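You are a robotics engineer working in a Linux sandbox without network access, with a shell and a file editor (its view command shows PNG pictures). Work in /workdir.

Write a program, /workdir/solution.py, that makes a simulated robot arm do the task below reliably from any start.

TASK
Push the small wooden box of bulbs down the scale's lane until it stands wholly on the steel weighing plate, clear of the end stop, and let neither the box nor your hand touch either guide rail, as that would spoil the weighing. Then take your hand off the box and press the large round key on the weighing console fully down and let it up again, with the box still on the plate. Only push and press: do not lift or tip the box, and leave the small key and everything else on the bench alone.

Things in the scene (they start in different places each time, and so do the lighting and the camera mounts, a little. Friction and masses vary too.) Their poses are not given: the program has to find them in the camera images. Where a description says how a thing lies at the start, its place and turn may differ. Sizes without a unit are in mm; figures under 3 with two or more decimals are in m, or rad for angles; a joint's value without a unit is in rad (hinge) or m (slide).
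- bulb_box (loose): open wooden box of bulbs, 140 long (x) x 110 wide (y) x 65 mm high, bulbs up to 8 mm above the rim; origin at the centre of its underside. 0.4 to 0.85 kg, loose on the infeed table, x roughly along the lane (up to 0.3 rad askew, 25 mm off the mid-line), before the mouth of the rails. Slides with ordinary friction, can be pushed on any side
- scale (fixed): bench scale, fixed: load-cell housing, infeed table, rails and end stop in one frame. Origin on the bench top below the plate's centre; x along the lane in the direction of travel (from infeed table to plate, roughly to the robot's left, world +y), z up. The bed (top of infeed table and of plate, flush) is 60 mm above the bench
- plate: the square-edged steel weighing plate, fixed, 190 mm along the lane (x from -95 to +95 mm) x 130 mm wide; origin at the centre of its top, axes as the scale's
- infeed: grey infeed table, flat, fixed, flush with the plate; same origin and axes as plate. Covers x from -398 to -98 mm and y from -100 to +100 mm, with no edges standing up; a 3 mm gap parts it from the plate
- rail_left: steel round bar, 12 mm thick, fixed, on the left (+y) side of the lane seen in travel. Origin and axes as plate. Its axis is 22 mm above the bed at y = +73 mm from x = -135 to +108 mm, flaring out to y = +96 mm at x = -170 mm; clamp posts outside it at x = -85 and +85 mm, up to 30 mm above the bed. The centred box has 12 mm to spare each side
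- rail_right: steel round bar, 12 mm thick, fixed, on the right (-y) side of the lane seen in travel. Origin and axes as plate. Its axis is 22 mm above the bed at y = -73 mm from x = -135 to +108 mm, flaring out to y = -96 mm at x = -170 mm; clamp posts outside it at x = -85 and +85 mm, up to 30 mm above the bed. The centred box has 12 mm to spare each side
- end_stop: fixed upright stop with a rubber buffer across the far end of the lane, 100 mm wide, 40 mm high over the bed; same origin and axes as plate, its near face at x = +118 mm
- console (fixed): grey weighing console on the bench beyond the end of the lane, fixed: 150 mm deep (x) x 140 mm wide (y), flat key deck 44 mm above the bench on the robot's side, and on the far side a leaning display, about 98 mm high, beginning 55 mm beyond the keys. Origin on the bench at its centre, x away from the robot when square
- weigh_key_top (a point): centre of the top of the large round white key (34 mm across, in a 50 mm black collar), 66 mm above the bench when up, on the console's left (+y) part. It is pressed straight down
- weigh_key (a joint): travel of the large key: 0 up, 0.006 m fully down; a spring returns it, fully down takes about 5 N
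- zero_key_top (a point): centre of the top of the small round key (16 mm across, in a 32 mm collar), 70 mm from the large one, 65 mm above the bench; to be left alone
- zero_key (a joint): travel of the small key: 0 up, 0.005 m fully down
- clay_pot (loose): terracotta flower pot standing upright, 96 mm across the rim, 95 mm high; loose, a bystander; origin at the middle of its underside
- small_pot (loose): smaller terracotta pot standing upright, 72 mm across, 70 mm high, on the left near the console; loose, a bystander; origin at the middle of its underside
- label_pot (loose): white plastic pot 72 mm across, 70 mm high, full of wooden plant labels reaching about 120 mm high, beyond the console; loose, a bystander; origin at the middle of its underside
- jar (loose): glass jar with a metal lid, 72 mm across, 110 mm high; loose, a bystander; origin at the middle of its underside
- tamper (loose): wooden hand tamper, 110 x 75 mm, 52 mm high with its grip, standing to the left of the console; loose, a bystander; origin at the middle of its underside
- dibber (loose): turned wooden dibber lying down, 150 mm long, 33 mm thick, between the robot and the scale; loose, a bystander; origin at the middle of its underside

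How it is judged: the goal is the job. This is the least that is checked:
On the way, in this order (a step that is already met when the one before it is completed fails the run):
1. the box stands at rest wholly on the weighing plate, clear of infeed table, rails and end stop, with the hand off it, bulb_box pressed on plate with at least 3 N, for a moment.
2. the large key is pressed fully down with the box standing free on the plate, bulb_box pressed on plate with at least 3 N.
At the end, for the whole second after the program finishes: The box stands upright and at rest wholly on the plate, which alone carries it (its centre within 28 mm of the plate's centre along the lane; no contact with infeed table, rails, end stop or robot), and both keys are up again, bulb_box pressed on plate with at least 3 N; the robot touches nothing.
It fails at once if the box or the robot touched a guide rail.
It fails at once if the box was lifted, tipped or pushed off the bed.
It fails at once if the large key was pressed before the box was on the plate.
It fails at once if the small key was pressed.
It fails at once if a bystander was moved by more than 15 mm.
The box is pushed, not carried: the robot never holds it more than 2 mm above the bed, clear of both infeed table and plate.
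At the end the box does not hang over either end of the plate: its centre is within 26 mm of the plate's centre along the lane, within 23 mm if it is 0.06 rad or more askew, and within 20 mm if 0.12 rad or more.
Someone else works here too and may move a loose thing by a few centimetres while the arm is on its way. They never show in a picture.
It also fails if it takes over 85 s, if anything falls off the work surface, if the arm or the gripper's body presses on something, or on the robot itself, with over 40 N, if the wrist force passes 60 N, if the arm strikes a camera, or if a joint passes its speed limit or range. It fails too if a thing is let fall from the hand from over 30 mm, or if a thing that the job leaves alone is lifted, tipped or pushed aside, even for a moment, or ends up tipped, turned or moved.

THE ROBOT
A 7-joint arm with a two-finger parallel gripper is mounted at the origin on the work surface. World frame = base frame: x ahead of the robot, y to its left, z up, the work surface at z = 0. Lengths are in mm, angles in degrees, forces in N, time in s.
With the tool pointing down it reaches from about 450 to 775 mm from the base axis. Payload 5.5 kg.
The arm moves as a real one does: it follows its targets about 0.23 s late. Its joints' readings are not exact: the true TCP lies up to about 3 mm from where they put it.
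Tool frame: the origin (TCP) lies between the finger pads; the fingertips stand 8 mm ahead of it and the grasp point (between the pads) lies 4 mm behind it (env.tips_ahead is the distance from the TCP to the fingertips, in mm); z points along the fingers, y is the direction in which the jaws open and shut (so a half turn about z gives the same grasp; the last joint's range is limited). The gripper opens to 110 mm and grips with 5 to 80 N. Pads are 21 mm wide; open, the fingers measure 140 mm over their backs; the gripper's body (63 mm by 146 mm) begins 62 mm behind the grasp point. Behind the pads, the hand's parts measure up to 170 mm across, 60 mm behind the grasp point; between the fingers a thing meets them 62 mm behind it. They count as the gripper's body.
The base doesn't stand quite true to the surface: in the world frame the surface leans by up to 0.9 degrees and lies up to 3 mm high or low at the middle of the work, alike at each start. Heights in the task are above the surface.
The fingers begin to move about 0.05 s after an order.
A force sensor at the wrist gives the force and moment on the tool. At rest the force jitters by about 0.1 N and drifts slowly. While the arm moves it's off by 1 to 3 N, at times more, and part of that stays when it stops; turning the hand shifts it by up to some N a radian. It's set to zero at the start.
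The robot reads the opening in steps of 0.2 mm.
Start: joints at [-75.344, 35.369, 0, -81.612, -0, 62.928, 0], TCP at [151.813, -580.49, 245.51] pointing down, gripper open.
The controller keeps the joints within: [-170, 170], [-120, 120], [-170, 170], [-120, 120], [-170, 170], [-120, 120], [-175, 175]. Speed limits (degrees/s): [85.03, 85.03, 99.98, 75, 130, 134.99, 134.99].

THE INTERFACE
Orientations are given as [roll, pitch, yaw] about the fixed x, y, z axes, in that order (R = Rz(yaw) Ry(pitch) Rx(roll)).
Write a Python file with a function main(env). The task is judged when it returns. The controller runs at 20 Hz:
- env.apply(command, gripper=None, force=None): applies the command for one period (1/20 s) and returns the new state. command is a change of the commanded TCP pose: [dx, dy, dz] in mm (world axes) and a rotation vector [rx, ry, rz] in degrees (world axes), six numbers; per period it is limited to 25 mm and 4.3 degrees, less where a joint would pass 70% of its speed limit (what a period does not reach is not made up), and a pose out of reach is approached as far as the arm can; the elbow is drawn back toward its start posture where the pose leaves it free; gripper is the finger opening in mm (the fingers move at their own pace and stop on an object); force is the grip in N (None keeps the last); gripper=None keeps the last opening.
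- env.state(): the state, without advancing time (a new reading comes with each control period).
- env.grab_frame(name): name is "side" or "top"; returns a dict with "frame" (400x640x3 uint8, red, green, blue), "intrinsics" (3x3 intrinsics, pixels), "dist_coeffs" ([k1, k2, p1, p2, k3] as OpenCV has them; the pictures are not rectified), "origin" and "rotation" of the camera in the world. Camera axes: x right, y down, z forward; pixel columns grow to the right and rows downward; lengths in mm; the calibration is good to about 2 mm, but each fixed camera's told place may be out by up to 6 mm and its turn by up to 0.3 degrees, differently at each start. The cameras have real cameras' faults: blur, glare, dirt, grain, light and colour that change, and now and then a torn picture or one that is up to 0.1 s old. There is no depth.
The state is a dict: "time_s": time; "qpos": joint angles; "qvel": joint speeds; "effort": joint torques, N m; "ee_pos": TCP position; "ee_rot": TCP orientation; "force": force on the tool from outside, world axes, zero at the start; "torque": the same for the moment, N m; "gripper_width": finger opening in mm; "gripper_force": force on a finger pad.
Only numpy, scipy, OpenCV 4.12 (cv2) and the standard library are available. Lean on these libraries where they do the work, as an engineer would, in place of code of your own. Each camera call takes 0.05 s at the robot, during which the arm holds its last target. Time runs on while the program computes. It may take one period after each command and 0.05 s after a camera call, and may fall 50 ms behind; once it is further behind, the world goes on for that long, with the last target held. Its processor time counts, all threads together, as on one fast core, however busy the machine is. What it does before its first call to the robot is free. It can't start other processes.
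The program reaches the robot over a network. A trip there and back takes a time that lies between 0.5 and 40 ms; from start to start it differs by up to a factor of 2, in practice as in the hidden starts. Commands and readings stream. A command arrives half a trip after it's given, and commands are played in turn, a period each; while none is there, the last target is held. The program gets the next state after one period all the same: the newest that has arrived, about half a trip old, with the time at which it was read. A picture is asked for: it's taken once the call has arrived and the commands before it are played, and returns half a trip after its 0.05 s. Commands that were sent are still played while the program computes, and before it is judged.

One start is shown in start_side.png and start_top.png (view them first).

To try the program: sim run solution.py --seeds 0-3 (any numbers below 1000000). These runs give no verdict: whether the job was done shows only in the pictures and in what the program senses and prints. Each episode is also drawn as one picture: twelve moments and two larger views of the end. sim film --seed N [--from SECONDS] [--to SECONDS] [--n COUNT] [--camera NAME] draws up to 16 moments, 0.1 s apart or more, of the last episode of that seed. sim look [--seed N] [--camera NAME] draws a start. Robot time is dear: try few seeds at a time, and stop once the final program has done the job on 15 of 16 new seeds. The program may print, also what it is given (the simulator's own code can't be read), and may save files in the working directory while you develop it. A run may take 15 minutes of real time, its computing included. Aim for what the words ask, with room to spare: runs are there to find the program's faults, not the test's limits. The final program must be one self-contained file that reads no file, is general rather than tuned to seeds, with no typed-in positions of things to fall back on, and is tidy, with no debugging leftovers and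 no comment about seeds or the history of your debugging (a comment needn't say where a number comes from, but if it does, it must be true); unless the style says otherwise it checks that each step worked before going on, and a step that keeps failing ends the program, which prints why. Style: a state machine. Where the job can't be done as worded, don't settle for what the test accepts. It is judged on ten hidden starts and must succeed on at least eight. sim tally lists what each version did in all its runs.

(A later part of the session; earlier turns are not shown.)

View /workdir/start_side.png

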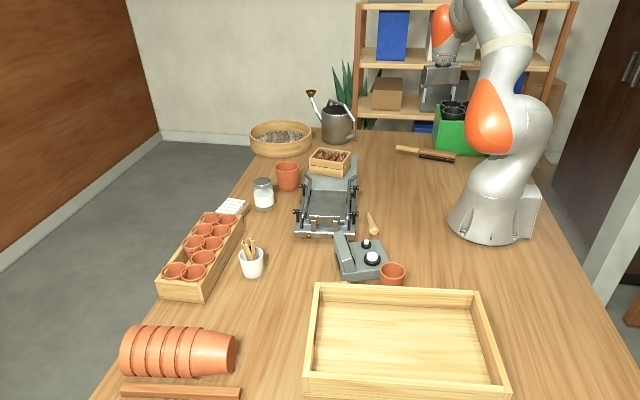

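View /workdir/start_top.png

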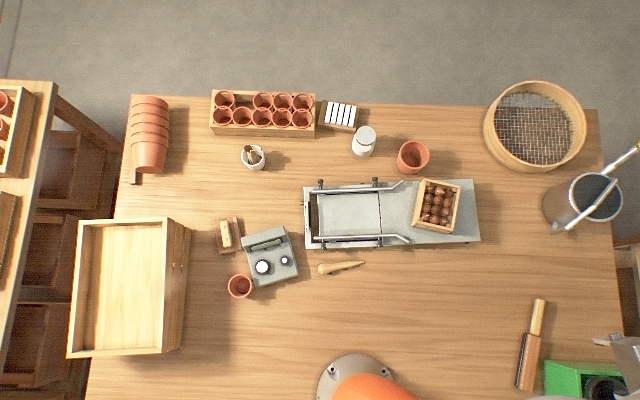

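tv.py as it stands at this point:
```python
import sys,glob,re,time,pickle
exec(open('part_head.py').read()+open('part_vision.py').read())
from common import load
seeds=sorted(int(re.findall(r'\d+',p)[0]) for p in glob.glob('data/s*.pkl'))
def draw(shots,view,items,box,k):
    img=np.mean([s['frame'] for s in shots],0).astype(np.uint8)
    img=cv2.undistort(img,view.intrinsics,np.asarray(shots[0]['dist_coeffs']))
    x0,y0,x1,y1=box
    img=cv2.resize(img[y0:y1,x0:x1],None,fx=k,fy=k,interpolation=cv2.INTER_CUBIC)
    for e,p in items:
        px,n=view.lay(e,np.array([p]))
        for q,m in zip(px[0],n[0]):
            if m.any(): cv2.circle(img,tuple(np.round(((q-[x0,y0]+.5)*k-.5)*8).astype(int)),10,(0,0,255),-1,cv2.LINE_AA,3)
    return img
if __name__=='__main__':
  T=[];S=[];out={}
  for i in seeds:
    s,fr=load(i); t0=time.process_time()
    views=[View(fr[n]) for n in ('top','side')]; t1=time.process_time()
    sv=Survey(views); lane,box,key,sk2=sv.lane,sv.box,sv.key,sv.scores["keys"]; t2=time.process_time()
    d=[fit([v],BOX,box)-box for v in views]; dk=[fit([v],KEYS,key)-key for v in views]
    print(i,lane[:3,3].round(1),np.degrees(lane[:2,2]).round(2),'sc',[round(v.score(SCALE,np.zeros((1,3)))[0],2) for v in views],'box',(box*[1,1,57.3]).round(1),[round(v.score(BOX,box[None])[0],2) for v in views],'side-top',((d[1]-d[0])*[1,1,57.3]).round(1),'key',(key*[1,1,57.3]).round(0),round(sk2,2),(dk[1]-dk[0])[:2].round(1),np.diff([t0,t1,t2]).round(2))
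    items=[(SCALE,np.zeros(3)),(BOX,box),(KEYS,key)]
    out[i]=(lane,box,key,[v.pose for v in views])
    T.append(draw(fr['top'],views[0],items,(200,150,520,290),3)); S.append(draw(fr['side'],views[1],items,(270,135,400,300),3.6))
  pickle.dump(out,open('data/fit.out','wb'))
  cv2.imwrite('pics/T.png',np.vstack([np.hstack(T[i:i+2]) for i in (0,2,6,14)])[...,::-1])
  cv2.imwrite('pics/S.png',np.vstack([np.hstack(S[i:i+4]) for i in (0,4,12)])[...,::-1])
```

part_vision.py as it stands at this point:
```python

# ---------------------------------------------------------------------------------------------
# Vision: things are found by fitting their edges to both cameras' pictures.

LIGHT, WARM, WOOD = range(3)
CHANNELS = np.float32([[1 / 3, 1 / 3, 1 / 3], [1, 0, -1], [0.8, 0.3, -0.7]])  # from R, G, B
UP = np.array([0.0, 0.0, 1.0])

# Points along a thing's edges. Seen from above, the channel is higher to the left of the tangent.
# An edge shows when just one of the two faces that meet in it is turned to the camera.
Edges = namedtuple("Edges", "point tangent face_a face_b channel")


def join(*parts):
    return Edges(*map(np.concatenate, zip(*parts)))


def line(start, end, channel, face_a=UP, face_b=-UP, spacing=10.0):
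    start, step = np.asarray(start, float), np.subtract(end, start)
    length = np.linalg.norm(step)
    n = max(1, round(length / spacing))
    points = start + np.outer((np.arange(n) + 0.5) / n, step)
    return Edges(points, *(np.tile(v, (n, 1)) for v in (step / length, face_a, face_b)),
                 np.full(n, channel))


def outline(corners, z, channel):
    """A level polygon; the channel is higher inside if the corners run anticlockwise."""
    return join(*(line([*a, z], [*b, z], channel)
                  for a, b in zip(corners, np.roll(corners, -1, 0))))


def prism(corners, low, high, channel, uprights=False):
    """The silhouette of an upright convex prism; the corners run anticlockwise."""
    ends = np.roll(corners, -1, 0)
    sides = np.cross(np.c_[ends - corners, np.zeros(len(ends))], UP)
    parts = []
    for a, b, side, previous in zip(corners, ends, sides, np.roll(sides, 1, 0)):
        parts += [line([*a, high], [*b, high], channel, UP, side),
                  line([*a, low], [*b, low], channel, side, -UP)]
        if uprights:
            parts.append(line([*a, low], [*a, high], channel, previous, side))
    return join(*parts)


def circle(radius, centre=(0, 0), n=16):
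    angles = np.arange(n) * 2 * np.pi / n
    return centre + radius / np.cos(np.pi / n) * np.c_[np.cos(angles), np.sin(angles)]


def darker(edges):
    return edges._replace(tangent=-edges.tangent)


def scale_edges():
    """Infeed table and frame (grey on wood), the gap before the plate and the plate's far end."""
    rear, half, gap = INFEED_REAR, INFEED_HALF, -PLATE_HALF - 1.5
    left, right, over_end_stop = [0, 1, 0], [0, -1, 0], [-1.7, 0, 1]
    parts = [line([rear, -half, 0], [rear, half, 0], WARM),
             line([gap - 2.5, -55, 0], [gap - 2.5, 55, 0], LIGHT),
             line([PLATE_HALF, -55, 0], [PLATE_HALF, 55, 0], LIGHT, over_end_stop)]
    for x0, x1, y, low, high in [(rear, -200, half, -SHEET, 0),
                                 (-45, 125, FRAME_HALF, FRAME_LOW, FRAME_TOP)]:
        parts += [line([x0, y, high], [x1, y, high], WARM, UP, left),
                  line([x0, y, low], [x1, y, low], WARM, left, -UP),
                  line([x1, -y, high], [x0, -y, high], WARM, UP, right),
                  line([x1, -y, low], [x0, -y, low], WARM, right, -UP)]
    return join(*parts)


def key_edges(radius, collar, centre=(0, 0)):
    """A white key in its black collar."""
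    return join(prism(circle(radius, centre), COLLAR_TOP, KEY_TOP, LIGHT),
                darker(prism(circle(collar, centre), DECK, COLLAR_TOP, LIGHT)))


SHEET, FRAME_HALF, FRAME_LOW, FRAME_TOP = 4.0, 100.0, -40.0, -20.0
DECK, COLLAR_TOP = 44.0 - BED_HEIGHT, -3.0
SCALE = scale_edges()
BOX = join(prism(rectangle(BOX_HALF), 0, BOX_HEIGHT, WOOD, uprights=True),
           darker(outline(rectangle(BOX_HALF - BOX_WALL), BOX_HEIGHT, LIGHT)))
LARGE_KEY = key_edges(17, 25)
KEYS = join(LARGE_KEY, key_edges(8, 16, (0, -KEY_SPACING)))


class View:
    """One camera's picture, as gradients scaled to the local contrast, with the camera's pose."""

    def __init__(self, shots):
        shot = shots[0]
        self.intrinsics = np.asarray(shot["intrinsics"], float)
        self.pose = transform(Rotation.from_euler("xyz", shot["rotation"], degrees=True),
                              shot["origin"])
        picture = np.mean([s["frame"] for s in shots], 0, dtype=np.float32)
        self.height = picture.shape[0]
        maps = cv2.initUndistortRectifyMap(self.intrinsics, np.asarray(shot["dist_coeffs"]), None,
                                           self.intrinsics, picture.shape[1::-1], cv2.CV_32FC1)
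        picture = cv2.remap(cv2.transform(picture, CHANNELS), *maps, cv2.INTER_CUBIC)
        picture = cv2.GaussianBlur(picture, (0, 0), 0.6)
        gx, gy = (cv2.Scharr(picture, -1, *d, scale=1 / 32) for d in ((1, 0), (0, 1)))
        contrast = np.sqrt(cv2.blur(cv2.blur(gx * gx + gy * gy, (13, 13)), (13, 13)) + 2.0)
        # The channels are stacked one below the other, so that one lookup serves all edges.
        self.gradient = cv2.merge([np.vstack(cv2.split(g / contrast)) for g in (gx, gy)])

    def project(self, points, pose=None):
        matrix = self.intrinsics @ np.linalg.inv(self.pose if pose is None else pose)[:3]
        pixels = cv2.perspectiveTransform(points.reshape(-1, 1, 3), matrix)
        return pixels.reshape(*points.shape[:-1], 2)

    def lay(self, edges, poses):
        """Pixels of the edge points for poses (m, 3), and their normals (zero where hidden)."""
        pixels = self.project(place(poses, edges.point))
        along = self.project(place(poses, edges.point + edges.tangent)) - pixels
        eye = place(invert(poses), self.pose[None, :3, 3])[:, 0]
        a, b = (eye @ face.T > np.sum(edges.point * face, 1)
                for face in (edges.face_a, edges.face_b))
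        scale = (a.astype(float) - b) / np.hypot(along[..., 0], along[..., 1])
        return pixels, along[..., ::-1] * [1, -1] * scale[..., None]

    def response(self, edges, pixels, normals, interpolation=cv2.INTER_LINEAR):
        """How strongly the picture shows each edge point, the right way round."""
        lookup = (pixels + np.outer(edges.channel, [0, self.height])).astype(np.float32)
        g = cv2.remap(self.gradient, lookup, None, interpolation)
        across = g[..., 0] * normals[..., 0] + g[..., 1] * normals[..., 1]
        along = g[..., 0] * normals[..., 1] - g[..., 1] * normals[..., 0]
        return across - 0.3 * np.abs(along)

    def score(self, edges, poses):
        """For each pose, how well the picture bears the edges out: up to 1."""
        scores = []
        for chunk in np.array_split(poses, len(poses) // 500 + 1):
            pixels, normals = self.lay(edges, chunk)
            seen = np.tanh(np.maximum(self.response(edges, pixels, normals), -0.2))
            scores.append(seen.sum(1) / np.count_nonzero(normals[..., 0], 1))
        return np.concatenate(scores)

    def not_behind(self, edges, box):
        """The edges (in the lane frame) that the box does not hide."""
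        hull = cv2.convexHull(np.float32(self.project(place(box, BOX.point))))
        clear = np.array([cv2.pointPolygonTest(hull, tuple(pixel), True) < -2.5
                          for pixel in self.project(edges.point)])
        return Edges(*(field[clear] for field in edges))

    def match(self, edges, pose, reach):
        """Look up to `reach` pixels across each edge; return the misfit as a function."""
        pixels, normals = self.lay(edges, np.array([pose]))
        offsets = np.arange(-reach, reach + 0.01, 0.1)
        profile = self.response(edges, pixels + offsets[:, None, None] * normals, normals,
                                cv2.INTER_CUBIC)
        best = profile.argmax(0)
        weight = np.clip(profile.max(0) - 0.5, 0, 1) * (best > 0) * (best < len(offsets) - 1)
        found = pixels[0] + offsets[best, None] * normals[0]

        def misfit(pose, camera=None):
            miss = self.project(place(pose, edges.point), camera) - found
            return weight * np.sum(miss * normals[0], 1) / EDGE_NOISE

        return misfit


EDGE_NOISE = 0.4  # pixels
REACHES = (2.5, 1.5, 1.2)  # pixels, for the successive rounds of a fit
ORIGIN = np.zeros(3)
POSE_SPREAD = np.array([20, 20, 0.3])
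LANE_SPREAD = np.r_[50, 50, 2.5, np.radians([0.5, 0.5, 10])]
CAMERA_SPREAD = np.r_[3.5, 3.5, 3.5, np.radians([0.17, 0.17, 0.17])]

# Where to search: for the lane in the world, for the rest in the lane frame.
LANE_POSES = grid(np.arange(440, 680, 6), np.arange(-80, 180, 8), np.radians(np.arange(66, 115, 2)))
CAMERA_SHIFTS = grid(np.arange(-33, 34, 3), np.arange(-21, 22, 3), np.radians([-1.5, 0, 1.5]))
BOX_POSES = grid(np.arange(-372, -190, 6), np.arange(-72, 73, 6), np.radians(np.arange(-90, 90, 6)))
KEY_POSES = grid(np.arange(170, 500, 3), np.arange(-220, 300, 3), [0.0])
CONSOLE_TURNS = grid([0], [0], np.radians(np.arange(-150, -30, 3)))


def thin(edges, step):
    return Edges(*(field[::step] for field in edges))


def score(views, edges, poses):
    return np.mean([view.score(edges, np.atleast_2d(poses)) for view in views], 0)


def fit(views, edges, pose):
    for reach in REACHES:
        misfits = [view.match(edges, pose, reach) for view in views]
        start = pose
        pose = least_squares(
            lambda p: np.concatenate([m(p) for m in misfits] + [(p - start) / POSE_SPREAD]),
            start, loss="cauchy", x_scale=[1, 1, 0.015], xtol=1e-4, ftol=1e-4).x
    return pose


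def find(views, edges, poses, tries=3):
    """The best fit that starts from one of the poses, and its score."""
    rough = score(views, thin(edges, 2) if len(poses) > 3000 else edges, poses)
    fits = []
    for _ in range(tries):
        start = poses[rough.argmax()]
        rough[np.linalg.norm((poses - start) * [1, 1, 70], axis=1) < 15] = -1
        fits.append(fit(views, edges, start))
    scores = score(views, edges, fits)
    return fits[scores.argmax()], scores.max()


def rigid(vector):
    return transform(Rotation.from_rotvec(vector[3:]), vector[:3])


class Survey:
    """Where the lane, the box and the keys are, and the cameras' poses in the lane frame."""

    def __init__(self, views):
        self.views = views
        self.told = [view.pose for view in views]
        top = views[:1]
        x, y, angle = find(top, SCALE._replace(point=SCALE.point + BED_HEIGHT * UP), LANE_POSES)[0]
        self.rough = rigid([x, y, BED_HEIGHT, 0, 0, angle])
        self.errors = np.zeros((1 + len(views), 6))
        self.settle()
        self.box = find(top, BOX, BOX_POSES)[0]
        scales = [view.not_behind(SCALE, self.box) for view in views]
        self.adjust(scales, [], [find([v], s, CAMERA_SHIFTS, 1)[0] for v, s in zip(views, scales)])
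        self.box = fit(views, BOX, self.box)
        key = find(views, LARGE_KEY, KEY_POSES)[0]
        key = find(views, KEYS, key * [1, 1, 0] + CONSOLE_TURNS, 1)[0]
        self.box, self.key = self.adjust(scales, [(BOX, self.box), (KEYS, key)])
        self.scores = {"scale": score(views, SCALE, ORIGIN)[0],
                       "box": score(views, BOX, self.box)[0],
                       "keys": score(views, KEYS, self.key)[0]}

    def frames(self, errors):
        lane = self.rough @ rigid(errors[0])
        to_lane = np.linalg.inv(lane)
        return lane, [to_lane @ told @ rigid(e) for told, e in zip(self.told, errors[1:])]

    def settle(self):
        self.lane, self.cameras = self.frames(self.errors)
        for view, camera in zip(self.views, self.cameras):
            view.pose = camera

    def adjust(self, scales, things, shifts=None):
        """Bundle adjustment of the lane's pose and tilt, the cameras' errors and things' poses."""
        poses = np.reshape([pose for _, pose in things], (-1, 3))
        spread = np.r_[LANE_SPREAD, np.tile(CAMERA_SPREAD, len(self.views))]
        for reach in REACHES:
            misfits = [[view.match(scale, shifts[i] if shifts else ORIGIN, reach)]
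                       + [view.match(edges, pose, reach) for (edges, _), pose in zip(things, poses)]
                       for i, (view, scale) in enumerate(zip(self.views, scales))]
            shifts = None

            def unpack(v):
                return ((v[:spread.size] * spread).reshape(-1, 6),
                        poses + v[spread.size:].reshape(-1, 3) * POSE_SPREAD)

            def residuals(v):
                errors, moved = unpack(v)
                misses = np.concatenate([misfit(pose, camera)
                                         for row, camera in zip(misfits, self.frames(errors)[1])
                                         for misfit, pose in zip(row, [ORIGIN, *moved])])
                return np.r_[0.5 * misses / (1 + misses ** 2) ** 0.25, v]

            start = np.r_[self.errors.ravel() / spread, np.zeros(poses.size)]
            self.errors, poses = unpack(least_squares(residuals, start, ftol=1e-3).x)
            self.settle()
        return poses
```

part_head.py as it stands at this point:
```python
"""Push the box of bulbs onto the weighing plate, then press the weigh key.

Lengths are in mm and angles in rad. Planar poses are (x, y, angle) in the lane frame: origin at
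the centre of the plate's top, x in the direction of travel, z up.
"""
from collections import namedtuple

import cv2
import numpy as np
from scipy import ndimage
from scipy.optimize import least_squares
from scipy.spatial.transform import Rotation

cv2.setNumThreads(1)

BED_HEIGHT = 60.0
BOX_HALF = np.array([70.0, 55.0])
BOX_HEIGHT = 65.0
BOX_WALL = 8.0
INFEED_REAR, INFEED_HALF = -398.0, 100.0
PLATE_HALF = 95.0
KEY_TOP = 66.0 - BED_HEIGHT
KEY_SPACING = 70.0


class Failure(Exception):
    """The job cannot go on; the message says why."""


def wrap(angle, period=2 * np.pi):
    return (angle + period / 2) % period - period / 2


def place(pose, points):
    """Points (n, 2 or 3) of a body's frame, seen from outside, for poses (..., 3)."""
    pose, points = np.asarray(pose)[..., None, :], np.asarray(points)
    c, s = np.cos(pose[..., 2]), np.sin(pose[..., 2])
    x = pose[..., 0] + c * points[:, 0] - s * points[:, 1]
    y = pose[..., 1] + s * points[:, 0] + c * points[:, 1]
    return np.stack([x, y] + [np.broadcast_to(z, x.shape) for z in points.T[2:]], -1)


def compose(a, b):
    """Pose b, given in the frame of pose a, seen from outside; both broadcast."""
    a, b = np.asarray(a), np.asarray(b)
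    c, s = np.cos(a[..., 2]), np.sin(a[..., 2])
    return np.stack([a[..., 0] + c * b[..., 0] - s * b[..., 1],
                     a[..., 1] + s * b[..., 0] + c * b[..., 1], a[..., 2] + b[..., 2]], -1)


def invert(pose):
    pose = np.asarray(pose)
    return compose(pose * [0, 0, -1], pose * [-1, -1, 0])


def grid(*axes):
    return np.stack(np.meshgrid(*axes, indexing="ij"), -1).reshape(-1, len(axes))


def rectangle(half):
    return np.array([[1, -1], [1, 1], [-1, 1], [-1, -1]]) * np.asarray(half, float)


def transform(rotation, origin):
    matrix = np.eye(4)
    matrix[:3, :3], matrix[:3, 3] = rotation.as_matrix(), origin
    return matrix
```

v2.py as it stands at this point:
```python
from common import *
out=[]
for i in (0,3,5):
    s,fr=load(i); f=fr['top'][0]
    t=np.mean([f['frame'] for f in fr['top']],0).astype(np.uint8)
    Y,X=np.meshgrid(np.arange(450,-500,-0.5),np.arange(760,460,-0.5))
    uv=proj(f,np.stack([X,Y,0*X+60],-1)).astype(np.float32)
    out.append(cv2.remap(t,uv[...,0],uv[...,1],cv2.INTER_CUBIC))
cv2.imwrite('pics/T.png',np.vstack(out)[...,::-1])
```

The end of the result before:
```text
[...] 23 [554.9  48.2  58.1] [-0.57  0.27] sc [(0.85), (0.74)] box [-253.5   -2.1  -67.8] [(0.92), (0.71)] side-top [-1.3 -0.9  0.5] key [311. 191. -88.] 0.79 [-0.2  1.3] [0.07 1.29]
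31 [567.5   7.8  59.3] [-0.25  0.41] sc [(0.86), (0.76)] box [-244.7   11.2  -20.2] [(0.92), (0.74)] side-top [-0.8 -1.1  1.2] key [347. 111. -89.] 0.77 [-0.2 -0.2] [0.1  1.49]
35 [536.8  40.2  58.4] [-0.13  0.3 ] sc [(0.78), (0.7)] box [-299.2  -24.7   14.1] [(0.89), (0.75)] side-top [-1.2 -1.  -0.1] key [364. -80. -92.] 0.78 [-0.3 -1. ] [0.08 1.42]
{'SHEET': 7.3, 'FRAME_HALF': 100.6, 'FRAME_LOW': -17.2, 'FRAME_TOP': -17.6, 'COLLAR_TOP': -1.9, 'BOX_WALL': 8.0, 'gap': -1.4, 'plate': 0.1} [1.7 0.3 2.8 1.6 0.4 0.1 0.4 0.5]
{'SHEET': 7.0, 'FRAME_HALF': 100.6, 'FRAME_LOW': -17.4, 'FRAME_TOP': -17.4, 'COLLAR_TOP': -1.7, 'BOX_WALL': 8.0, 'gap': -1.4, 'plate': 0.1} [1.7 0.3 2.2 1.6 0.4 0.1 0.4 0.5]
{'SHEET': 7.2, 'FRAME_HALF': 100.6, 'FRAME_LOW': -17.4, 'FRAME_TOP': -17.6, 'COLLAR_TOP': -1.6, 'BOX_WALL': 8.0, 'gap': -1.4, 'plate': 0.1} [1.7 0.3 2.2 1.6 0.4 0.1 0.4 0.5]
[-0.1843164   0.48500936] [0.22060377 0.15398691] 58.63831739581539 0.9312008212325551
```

```bash
cd /workdir; python3 - <<'E'
s=open('part_vision.py').read()
a=s.index('def scale_edges');b=s.index('def key_edges')
s=s[:a]+'''def scale_edges():
    """Infeed table and frame (grey on wood), the gap before the plate and the plate's far end."""
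    rear, front, half = INFEED_REAR, -200, INFEED_HALF
    left, right, over_end_stop = [0, 1, 0], [0, -1, 0], [-1.7, 0, 1]
    return join(line([rear, -half, 0], [rear, half, 0], WARM),
                line([rear, half, 0], [front, half, 0], WARM, UP, left),
                line([rear, half, -SHEET], [front, half, -SHEET], WARM, left),
                line([front, -half, 0], [rear, -half, 0], WARM, UP, right),
                line([front, -half, -SHEET], [rear, -half, -SHEET], WARM, right),
                line([-45, half, FRAME_TOP], [125, half, FRAME_TOP], WARM),
                line([125, -half, FRAME_TOP], [-45, -half, FRAME_TOP], WARM),
                line([GAP_EDGE, -55, 0], [GAP_EDGE, 55, 0], LIGHT),
                line([PLATE_HALF, -55, 0], [PLATE_HALF, 55, 0], LIGHT, over_end_stop))


'''+s[b:]
s=s.replace('''SHEET, FRAME_HALF, FRAME_LOW, FRAME_TOP = 4.0, 100.0, -40.0, -20.0
DECK, COLLAR_TOP = 44.0 - BED_HEIGHT, -3.0
''','')
s=s.replace('''

class View:''','''POT = join(prism(circle(POT_RADIUS, n=24), POT_TOP - 15, POT_TOP, RED),
           darker(outline(circle(POT_RADIUS - 6, n=24), POT_TOP, LIGHT)))
JAR = darker(prism(circle(JAR_RADIUS, n=20), -BED_HEIGHT, JAR_TOP - 10, WARM, uprights=True))


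class View:''')
s=s.replace('''LIGHT, WARM, WOOD = range(3)
CHANNELS = np.float32([[1 / 3, 1 / 3, 1 / 3], [1, 0, -1], [0.8, 0.3, -0.7]])  # from R, G, B''','''LIGHT, WARM, WOOD, RED = range(4)
CHANNELS = np.float32([[1 / 3, 1 / 3, 1 / 3], [1, 0, -1], [0.8, 0.3, -0.7], [0.9, -1.3, 0.4]])''')
s=s.replace('''CONSOLE_TURNS =''','''BYSTANDER_POSES = grid(np.arange(-450, 60, 5), np.arange(-330, -125, 5), [0.0])
CONSOLE_TURNS =''')
open('part_vision.py','w').write(s)
s=open('part_head.py').read()
s=s.replace('''BOX_WALL = 8.0
''','').replace('''KEY_SPACING = 70.0
''','''KEY_SPACING = 70.0
KEY_TRAVEL = 6.0
DECK = 44.0 - BED_HEIGHT
RAIL_TIP, RAIL_KNEE, RAIL_RADIUS = np.array([-170.0, 96.0]), np.array([-135.0, 73.0]), 6.0
POT_RADIUS, POT_TOP = 48.0, 95.0 - BED_HEIGHT
JAR_RADIUS, JAR_TOP = 36.0, 110.0 - BED_HEIGHT
FINGER_HALF_WIDTH, FINGER_THICKNESS = 10.5, 15.0

# Details of the shapes, measured in the pictures.
BOX_WALL = 8.0
SHEET = 6.0  # thickness of the infeed table
FRAME_TOP = -18.0  # top of the frame around the plate
GAP_EDGE = -100.0  # where the dark line before the plate begins
COLLAR_TOP = -2.0
''')
open('part_head.py','w').write(s)
E
cat > part_plan.py <<'E'


# ---------------------------------------------------------------------------------------------
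# Planning. Two spread fingers on one face make the box follow the hand, so long as the motion is
# not too sharp. "Nudges" turn and centre the box on the infeed; the "feed" steers it up the lane.

STANDOFF = 15.0  # gap between the fingers and the box when the hand comes down
FINGER_SPAN = (96.0, 122.0)  # over the fingers' backs, on a short and on a long face
MAX_SLANT = 0.2  # sideways per forward travel
MAX_CURVATURE = 1 / 200
NUDGE_LENGTHS = np.arange(2.0, 111.0, 2.0)  # travel of the box's centre
HOPELESS = 12.0  # costs are in nudges


def grip_on(face):
    """The hand's pose in the box's frame, touching a face: 0 rear, 1 right, 2 front, 3 left."""
    return compose([0, 0, face * np.pi / 2], [-BOX_HALF[face % 2] - FINGER_HALF_WIDTH, 0, 0])


def arc(slant, curvature, lengths):
    """Poses along an arc whose direction stays `slant` to the left of the heading."""
    turn = curvature * lengths
    chord = lengths * np.sinc(turn / (2 * np.pi))
    return np.stack([chord * np.cos(slant + turn / 2), chord * np.sin(slant + turn / 2), turn], -1)


def nudge_paths(face):
    """Motions of the box in its own frame: straight, slanted, curved, or about a front corner."""
    depth, width = np.roll(BOX_HALF, face)
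    turns = [(MAX_SLANT, 0), (0, 1 / 300), (0, 1 / 150),
             (-np.arctan2(depth, width), 1 / np.hypot(depth, width))]
    shapes = [(0, 0)] + [(sign * s, sign * c) for s, c in turns for sign in (1, -1)]
    return [arc(face * np.pi / 2 + s, c, NUDGE_LENGTHS) for s, c in shapes]


def finger_points(face):
    """Middles of the two fingers in the box's frame, at the face and standing off it."""
    y = (FINGER_SPAN[face % 2] - FINGER_THICKNESS) / 2
    return place(grip_on(face), [[0, y], [0, -y], [-STANDOFF, y], [-STANDOFF, -y]])


def rail_gap(points):
    """Distance from points (..., 2) to the nearer rail."""
    x, y = points[..., 0] - RAIL_KNEE[0], np.abs(points[..., 1]) - RAIL_KNEE[1]
    dx, dy = RAIL_TIP - RAIL_KNEE
    t = np.clip((x * dx + y * dy) / (dx * dx + dy * dy), 0, 1)
    return np.minimum(np.hypot(x - t * dx, y - t * dy), np.hypot(np.minimum(x, 0), y)) - RAIL_RADIUS


def box_gap(boxes, points):
    """Distance from each box to each point (n, 2); negative inside."""
    outside = np.abs(place(invert(boxes), points)) - BOX_HALF
    x, y = outside[..., 0], outside[..., 1]
    return np.hypot(np.maximum(x, 0), np.maximum(y, 0)) + np.minimum(np.maximum(x, y), 0)


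def clearance(boxes):
    """Distance from each box to the nearer rail."""
    bends = np.array([RAIL_TIP, RAIL_KNEE, RAIL_TIP * [1, -1], RAIL_KNEE * [1, -1]])
    return np.minimum(rail_gap(place(boxes, rectangle(BOX_HALF))).min(-1),
                      box_gap(boxes, bends).min(-1) - RAIL_RADIUS)


def steer(boxes, steps, authority=1.0, step=4.0):
    """Paths (..., steps, 3) that take the boxes up the lane and onto its mid-line."""
    x, y, angle = np.moveaxis(np.asarray(boxes, float), -1, 0)
    turn, slant = authority * MAX_CURVATURE * step, authority * MAX_SLANT
    path = []
    for _ in range(steps):
        angle = angle + np.clip(np.clip(-y / 150, -0.1, 0.1) - angle, -turn, turn)
        heading = angle + np.clip(-y / 20 - angle, -slant, slant)
        x, y = x + step * np.cos(heading), y + step * np.sin(heading)
        path.append(np.stack([x, y, angle], -1))
    return np.stack(path, -2)


def squared(excess, unit):
    return (np.maximum(excess, 0) / unit) ** 2


def box_risk(boxes):
    """Cost of being near the rails or of hanging over the infeed's edges."""
    corners = place(boxes, rectangle(BOX_HALF))
    overhang = np.maximum(np.abs(corners[..., 1]) - INFEED_HALF, INFEED_REAR - corners[..., 0])
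    return squared(20 - clearance(boxes), 7) + squared(overhang.max(-1), 16)


def feed_cost(boxes):
    """Cost of starting the feed now: small if even weak steering keeps well off the rails."""
    least = clearance(steer(boxes, 70, authority=0.65)).min(-1)
    return squared(10.5 - least, 2) + squared(np.abs(boxes[..., 2]) - 0.2, 0.15)


class Planner:
    """Chooses nudges, by a table of the expected cost to go that value iteration fills."""

    AXES = np.arange(-372, -179, 8), np.arange(-66, 67, 6), np.radians(np.arange(-90, 90, 5))

    def __init__(self):
        self.faces = np.repeat(range(4), len(nudge_paths(0)))
        self.paths = np.concatenate([nudge_paths(face) for face in range(4)])
        boxes = grid(*self.AXES)
        shape = [len(axis) for axis in self.AXES]
        options = []
        for face, path in zip(self.faces, self.paths):
            ends, cost = self.outcomes(boxes, face, path[3::5], NUDGE_LENGTHS[3::5])
            start = np.nonzero(cost < 4)[0]
            options.append((start, self.cells(ends[cost < 4]), np.float32(cost[cost < 4])))
        value = np.minimum(feed_cost(boxes), HOPELESS)
        for _ in range(6):
            self.table = ndimage.gaussian_filter(value.reshape(shape), 0.5,
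                                                 mode=("nearest", "nearest", "wrap"))
            for start, cells, cost in options:
                np.minimum.at(value, start, cost + self.to_go(cells))

    def cells(self, boxes):
        x, y, angle = ((boxes[..., i] - a[0]) / (a[1] - a[0]) for i, a in enumerate(self.AXES))
        return np.float32([x, y, angle % len(self.AXES[2])])

    def to_go(self, cells):
        closed = np.dstack([self.table, self.table[..., :1]])
        return ndimage.map_coordinates(closed, cells, order=1, cval=HOPELESS)

    @staticmethod
    def outcomes(boxes, face, path, lengths):
        """For each box and each length of the nudge, where it ends and what that costs."""
        ends = compose(boxes[:, None], path)
        fingers = finger_points(face)
        start = place(boxes, fingers)
        gap = np.minimum(rail_gap(place(ends, fingers[:2])).min(-1),
                         rail_gap(start).min(-1, keepdims=True))
        risk = (np.maximum(box_risk(ends) - box_risk(boxes)[:, None], 0) + squared(24 - gap, 6))
        far_side = 0.3 * np.clip((-start[..., 1].min(-1, keepdims=True) - 90) / 30, 0, 2)
        effort = 1 + lengths / 300 + 0.3 * np.abs(path[:, 2])
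        return ends, effort + far_side + np.maximum.accumulate(risk, 1)

    def choose(self, box, extra_risk):
        """The best nudge as (face, the box's path, cost to go); `extra_risk` prices each path."""
        best = None
        for face, path in zip(self.faces, self.paths):
            (ends,), (cost,) = self.outcomes(box[None], face, path, NUDGE_LENGTHS)
            cost += self.to_go(self.cells(ends)) + extra_risk(face, ends)
            if best is None or cost.min() < best[2]:
                best = face, np.vstack([box, ends[:cost.argmin() + 1]]), cost.min()
        return best
E
cat > tp.py <<'E'
import time,pickle
exec(open('part_head.py').read()+open('part_vision.py').read()+open('part_plan.py').read())
t=time.time();P=Planner();print('build',time.time()-t)
rng=np.random.default_rng(0);N=[]
for k in range(150):
    b=np.array([rng.uniform(-325,-240),rng.uniform(-28,28)*(1 if k<100 else 1.8),rng.uniform(-1.57,1.57) if k%2 else rng.uniform(-.45,.45)])
    if clearance(b)<8: continue
    b0=b.copy();log=[];mc=99
    for n in range(9):
        t=time.time();f,path,c=P.choose(b,lambda f,e:0);t=time.time()-t
        if feed_cost(b)<=min(c,1): break
        log.append((int(f),2*(len(path)-1),round(np.degrees(path[-1,2]-b[2])),round(float(c),1)));mc=min(mc,clearance(path).min())
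        b=path[-1]+rng.normal(size=3)*[2.5,2.5,.025];b[2]=wrap(b[2],np.pi)
    N.append((k<100,k%2,n))
    if k<24 or n>3: print((b0*[1,1,57.3]).round(),log,(b*[1,1,57.3]).round(),round(mc))
N=np.array(N);print(t)
for a in (1,0):
  for c in (0,1): print(a,c,np.bincount(N[(N[:,0]==a)&(N[:,1]==c),2]))
E
cat > tb.py <<'E'
from tv import *
T=[]
for i in seeds:
    s,fr=load(i);views=[View(fr[n]) for n in ('top','side')];sv=Survey(views);t=time.time()
    r=[find(views,e,BYSTANDER_POSES,1) for e in (POT,JAR)]
    print(i,[(p[:2].round(),round(float(sc),2),[round(float(v.score(e,p[None])[0]),2) for v in views]) for (p,sc),e in zip(r,(POT,JAR))],round(time.time()-t,2))
    T.append(draw(fr['top'],views[0],[(POT,r[0][0]),(JAR,r[1][0])],(310,110,470,210),3))
cv2.imwrite('pics/T.png',np.vstack([np.hstack(T[i:i+4]) for i in (0,4,8,12)])[...,::-1])
E
export OMP_NUM_THREADS=1 OPENBLAS_NUM_THREADS=1; python3 tb.py & python3 tp.py > tp.log; wait; cat tp.log
```

View /workdir/pics/T.png

```text
0 [(array([-222., -248.]), 0.67, [0.74, 0.61]), (array([ -45., -226.]), 0.91, [0.93, 0.9])] 0.32
1 [(array([-273., -192.]), 0.68, [0.81, 0.55]), (array([ -73., -174.]), 0.88, [0.92, 0.85])] 0.2
2 [(array([ -65., -205.]), 0.69, [0.74, 0.65]), (array([-189., -187.]), 0.72, [0.89, 0.55])] 0.22
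3 [(array([-176., -232.]), 0.66, [0.75, 0.57]), (array([  19., -220.]), 0.89, [0.91, 0.87])] 0.24
4 [(array([-118., -211.]), 0.7, [0.78, 0.63]), (array([  53., -198.]), 0.85, [0.85, 0.84])] 0.26
5 [(array([-149., -254.]), 0.34, [0.48, 0.2]), (array([  63., -193.]), 0.87, [0.94, 0.81])] 0.3
9 [(array([-226., -217.]), 0.6, [0.56, 0.63]), (array([ -23., -226.]), 0.86, [0.91, 0.82])] 0.21
11 [(array([-156., -293.]), 0.57, [0.58, 0.56]), (array([  29., -211.]), 0.89, [0.93, 0.86])] 0.34
12 [(array([  -0., -215.]), 0.73, [0.82, 0.63]), (array([-195., -229.]), 0.87, [0.9, 0.84])] 0.24
13 [(array([ -63., -198.]), 0.78, [0.86, 0.71]), (array([-188., -231.]), 0.63, [0.89, 0.38])] 0.22
18 [(array([-156., -284.]), 0.4, [0.44, 0.37]), (array([  61., -238.]), 0.59, [0.39, 0.78])] 0.18
20 [(array([ -29., -228.]), 0.7, [0.77, 0.62]), (array([-250., -264.]), 0.87, [0.94, 0.8])] 0.27
22 [(array([ -46., -236.]), 0.57, [0.68, 0.45]), (array([-188., -181.]), 0.9, [0.93, 0.86])] 0.22
23 [(array([-197., -318.]), 0.17, [0.1, 0.25]), (array([-222., -233.]), 0.9, [0.9, 0.9])] 0.22
31 [(array([-157., -229.]), 0.58, [0.72, 0.45]), (array([  42., -191.]), 0.91, [0.9, 0.92])] 0.25
35 [(array([-250., -254.]), 0.6, [0.71, 0.48]), (array([ -26., -175.]), 0.89, [0.9, 0.87])] 0.24
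build 19.971665859222412
[-271.  -13.  -24.] [(2, 22, 14, 1.2)] [-279.    6.   -9.] 49
[-273.   13.    8.] [] [-273.   13.    8.] 99
[-246.   18.  -26.] [(2, 28, 11, 2.1)] [-278.   27.  -17.] 33
[-310.   20.    7.] [] [-310.   20.    7.] 99
[-300.   -4.  -24.] [(2, 22, 14, 1.2)] [-304.   15.  -10.] 64
[-273.   -7.   89.] [(1, 56, 21, 3.9), (1, 98, 63, 2.1)] [-242.    5.   -6.] 26
[-264.    1.  -10.] [] [-264.    1.  -10.] 99
[-284.   22.   78.] [(1, 34, -22, 3.2), (3, 74, -48, 1.9)] [-241.  -10.   11.] 27
[-249.  -15.    6.] [] [-249.  -15.    6.] 99
[-318.   19.   52.] [(3, 68, -44, 1.5)] [-259.   -6.    9.] 37
[-296.  -20.   -3.] [] [-296.  -20.   -3.] 99
[-257.  -15.  -81.] [(3, 58, 37, 3.2), (1, 48, 31, 1.5)] [-273.   14.  -10.] 24
[-308.   25.   -7.] [] [-308.   25.   -7.] 99
[-316.    7.   77.] [(3, 60, -39, 3.1), (2, 74, -28, 1.6)] [-324.  -23.   14.] 44
[-261.   -0.    2.] [] [-261.   -0.    2.] 99
[-258.   -5.   42.] [(1, 60, -39, 2.0)] [-313.   25.    4.] 57
[-263.   24.   24.] [(3, 38, -24, 1.4)] [-235.    4.   -1.] 18
[-244.  -20.   85.] [(0, 40, -26, 4.1), (1, 46, -30, 2.5), (2, 30, -19, 1.2)] [-324.  -11.   11.] 19
[-246.  -26.   12.] [(2, 76, 0, 1.5)] [-327.  -25.   11.] 18
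[-324.   14.    2.] [] [-324.   14.    2.] 99
[-246.  -24.   18.] [] [-246.  -24.   18.] 99
[-319.   -9.  -13.] [] [-319.   -9.  -13.] 99
[-243.    3.  -12.] [(1, 8, 3, 1.4)] [-245.   11.  -10.] 25
[-314.  -12.   15.] [] [-314.  -12.   15.] 99
0.0222017765045166
1 0 [21 29]
1 1 [10 16 20  4]
0 0 [ 8 17]
0 1 [ 1 15  9]
```

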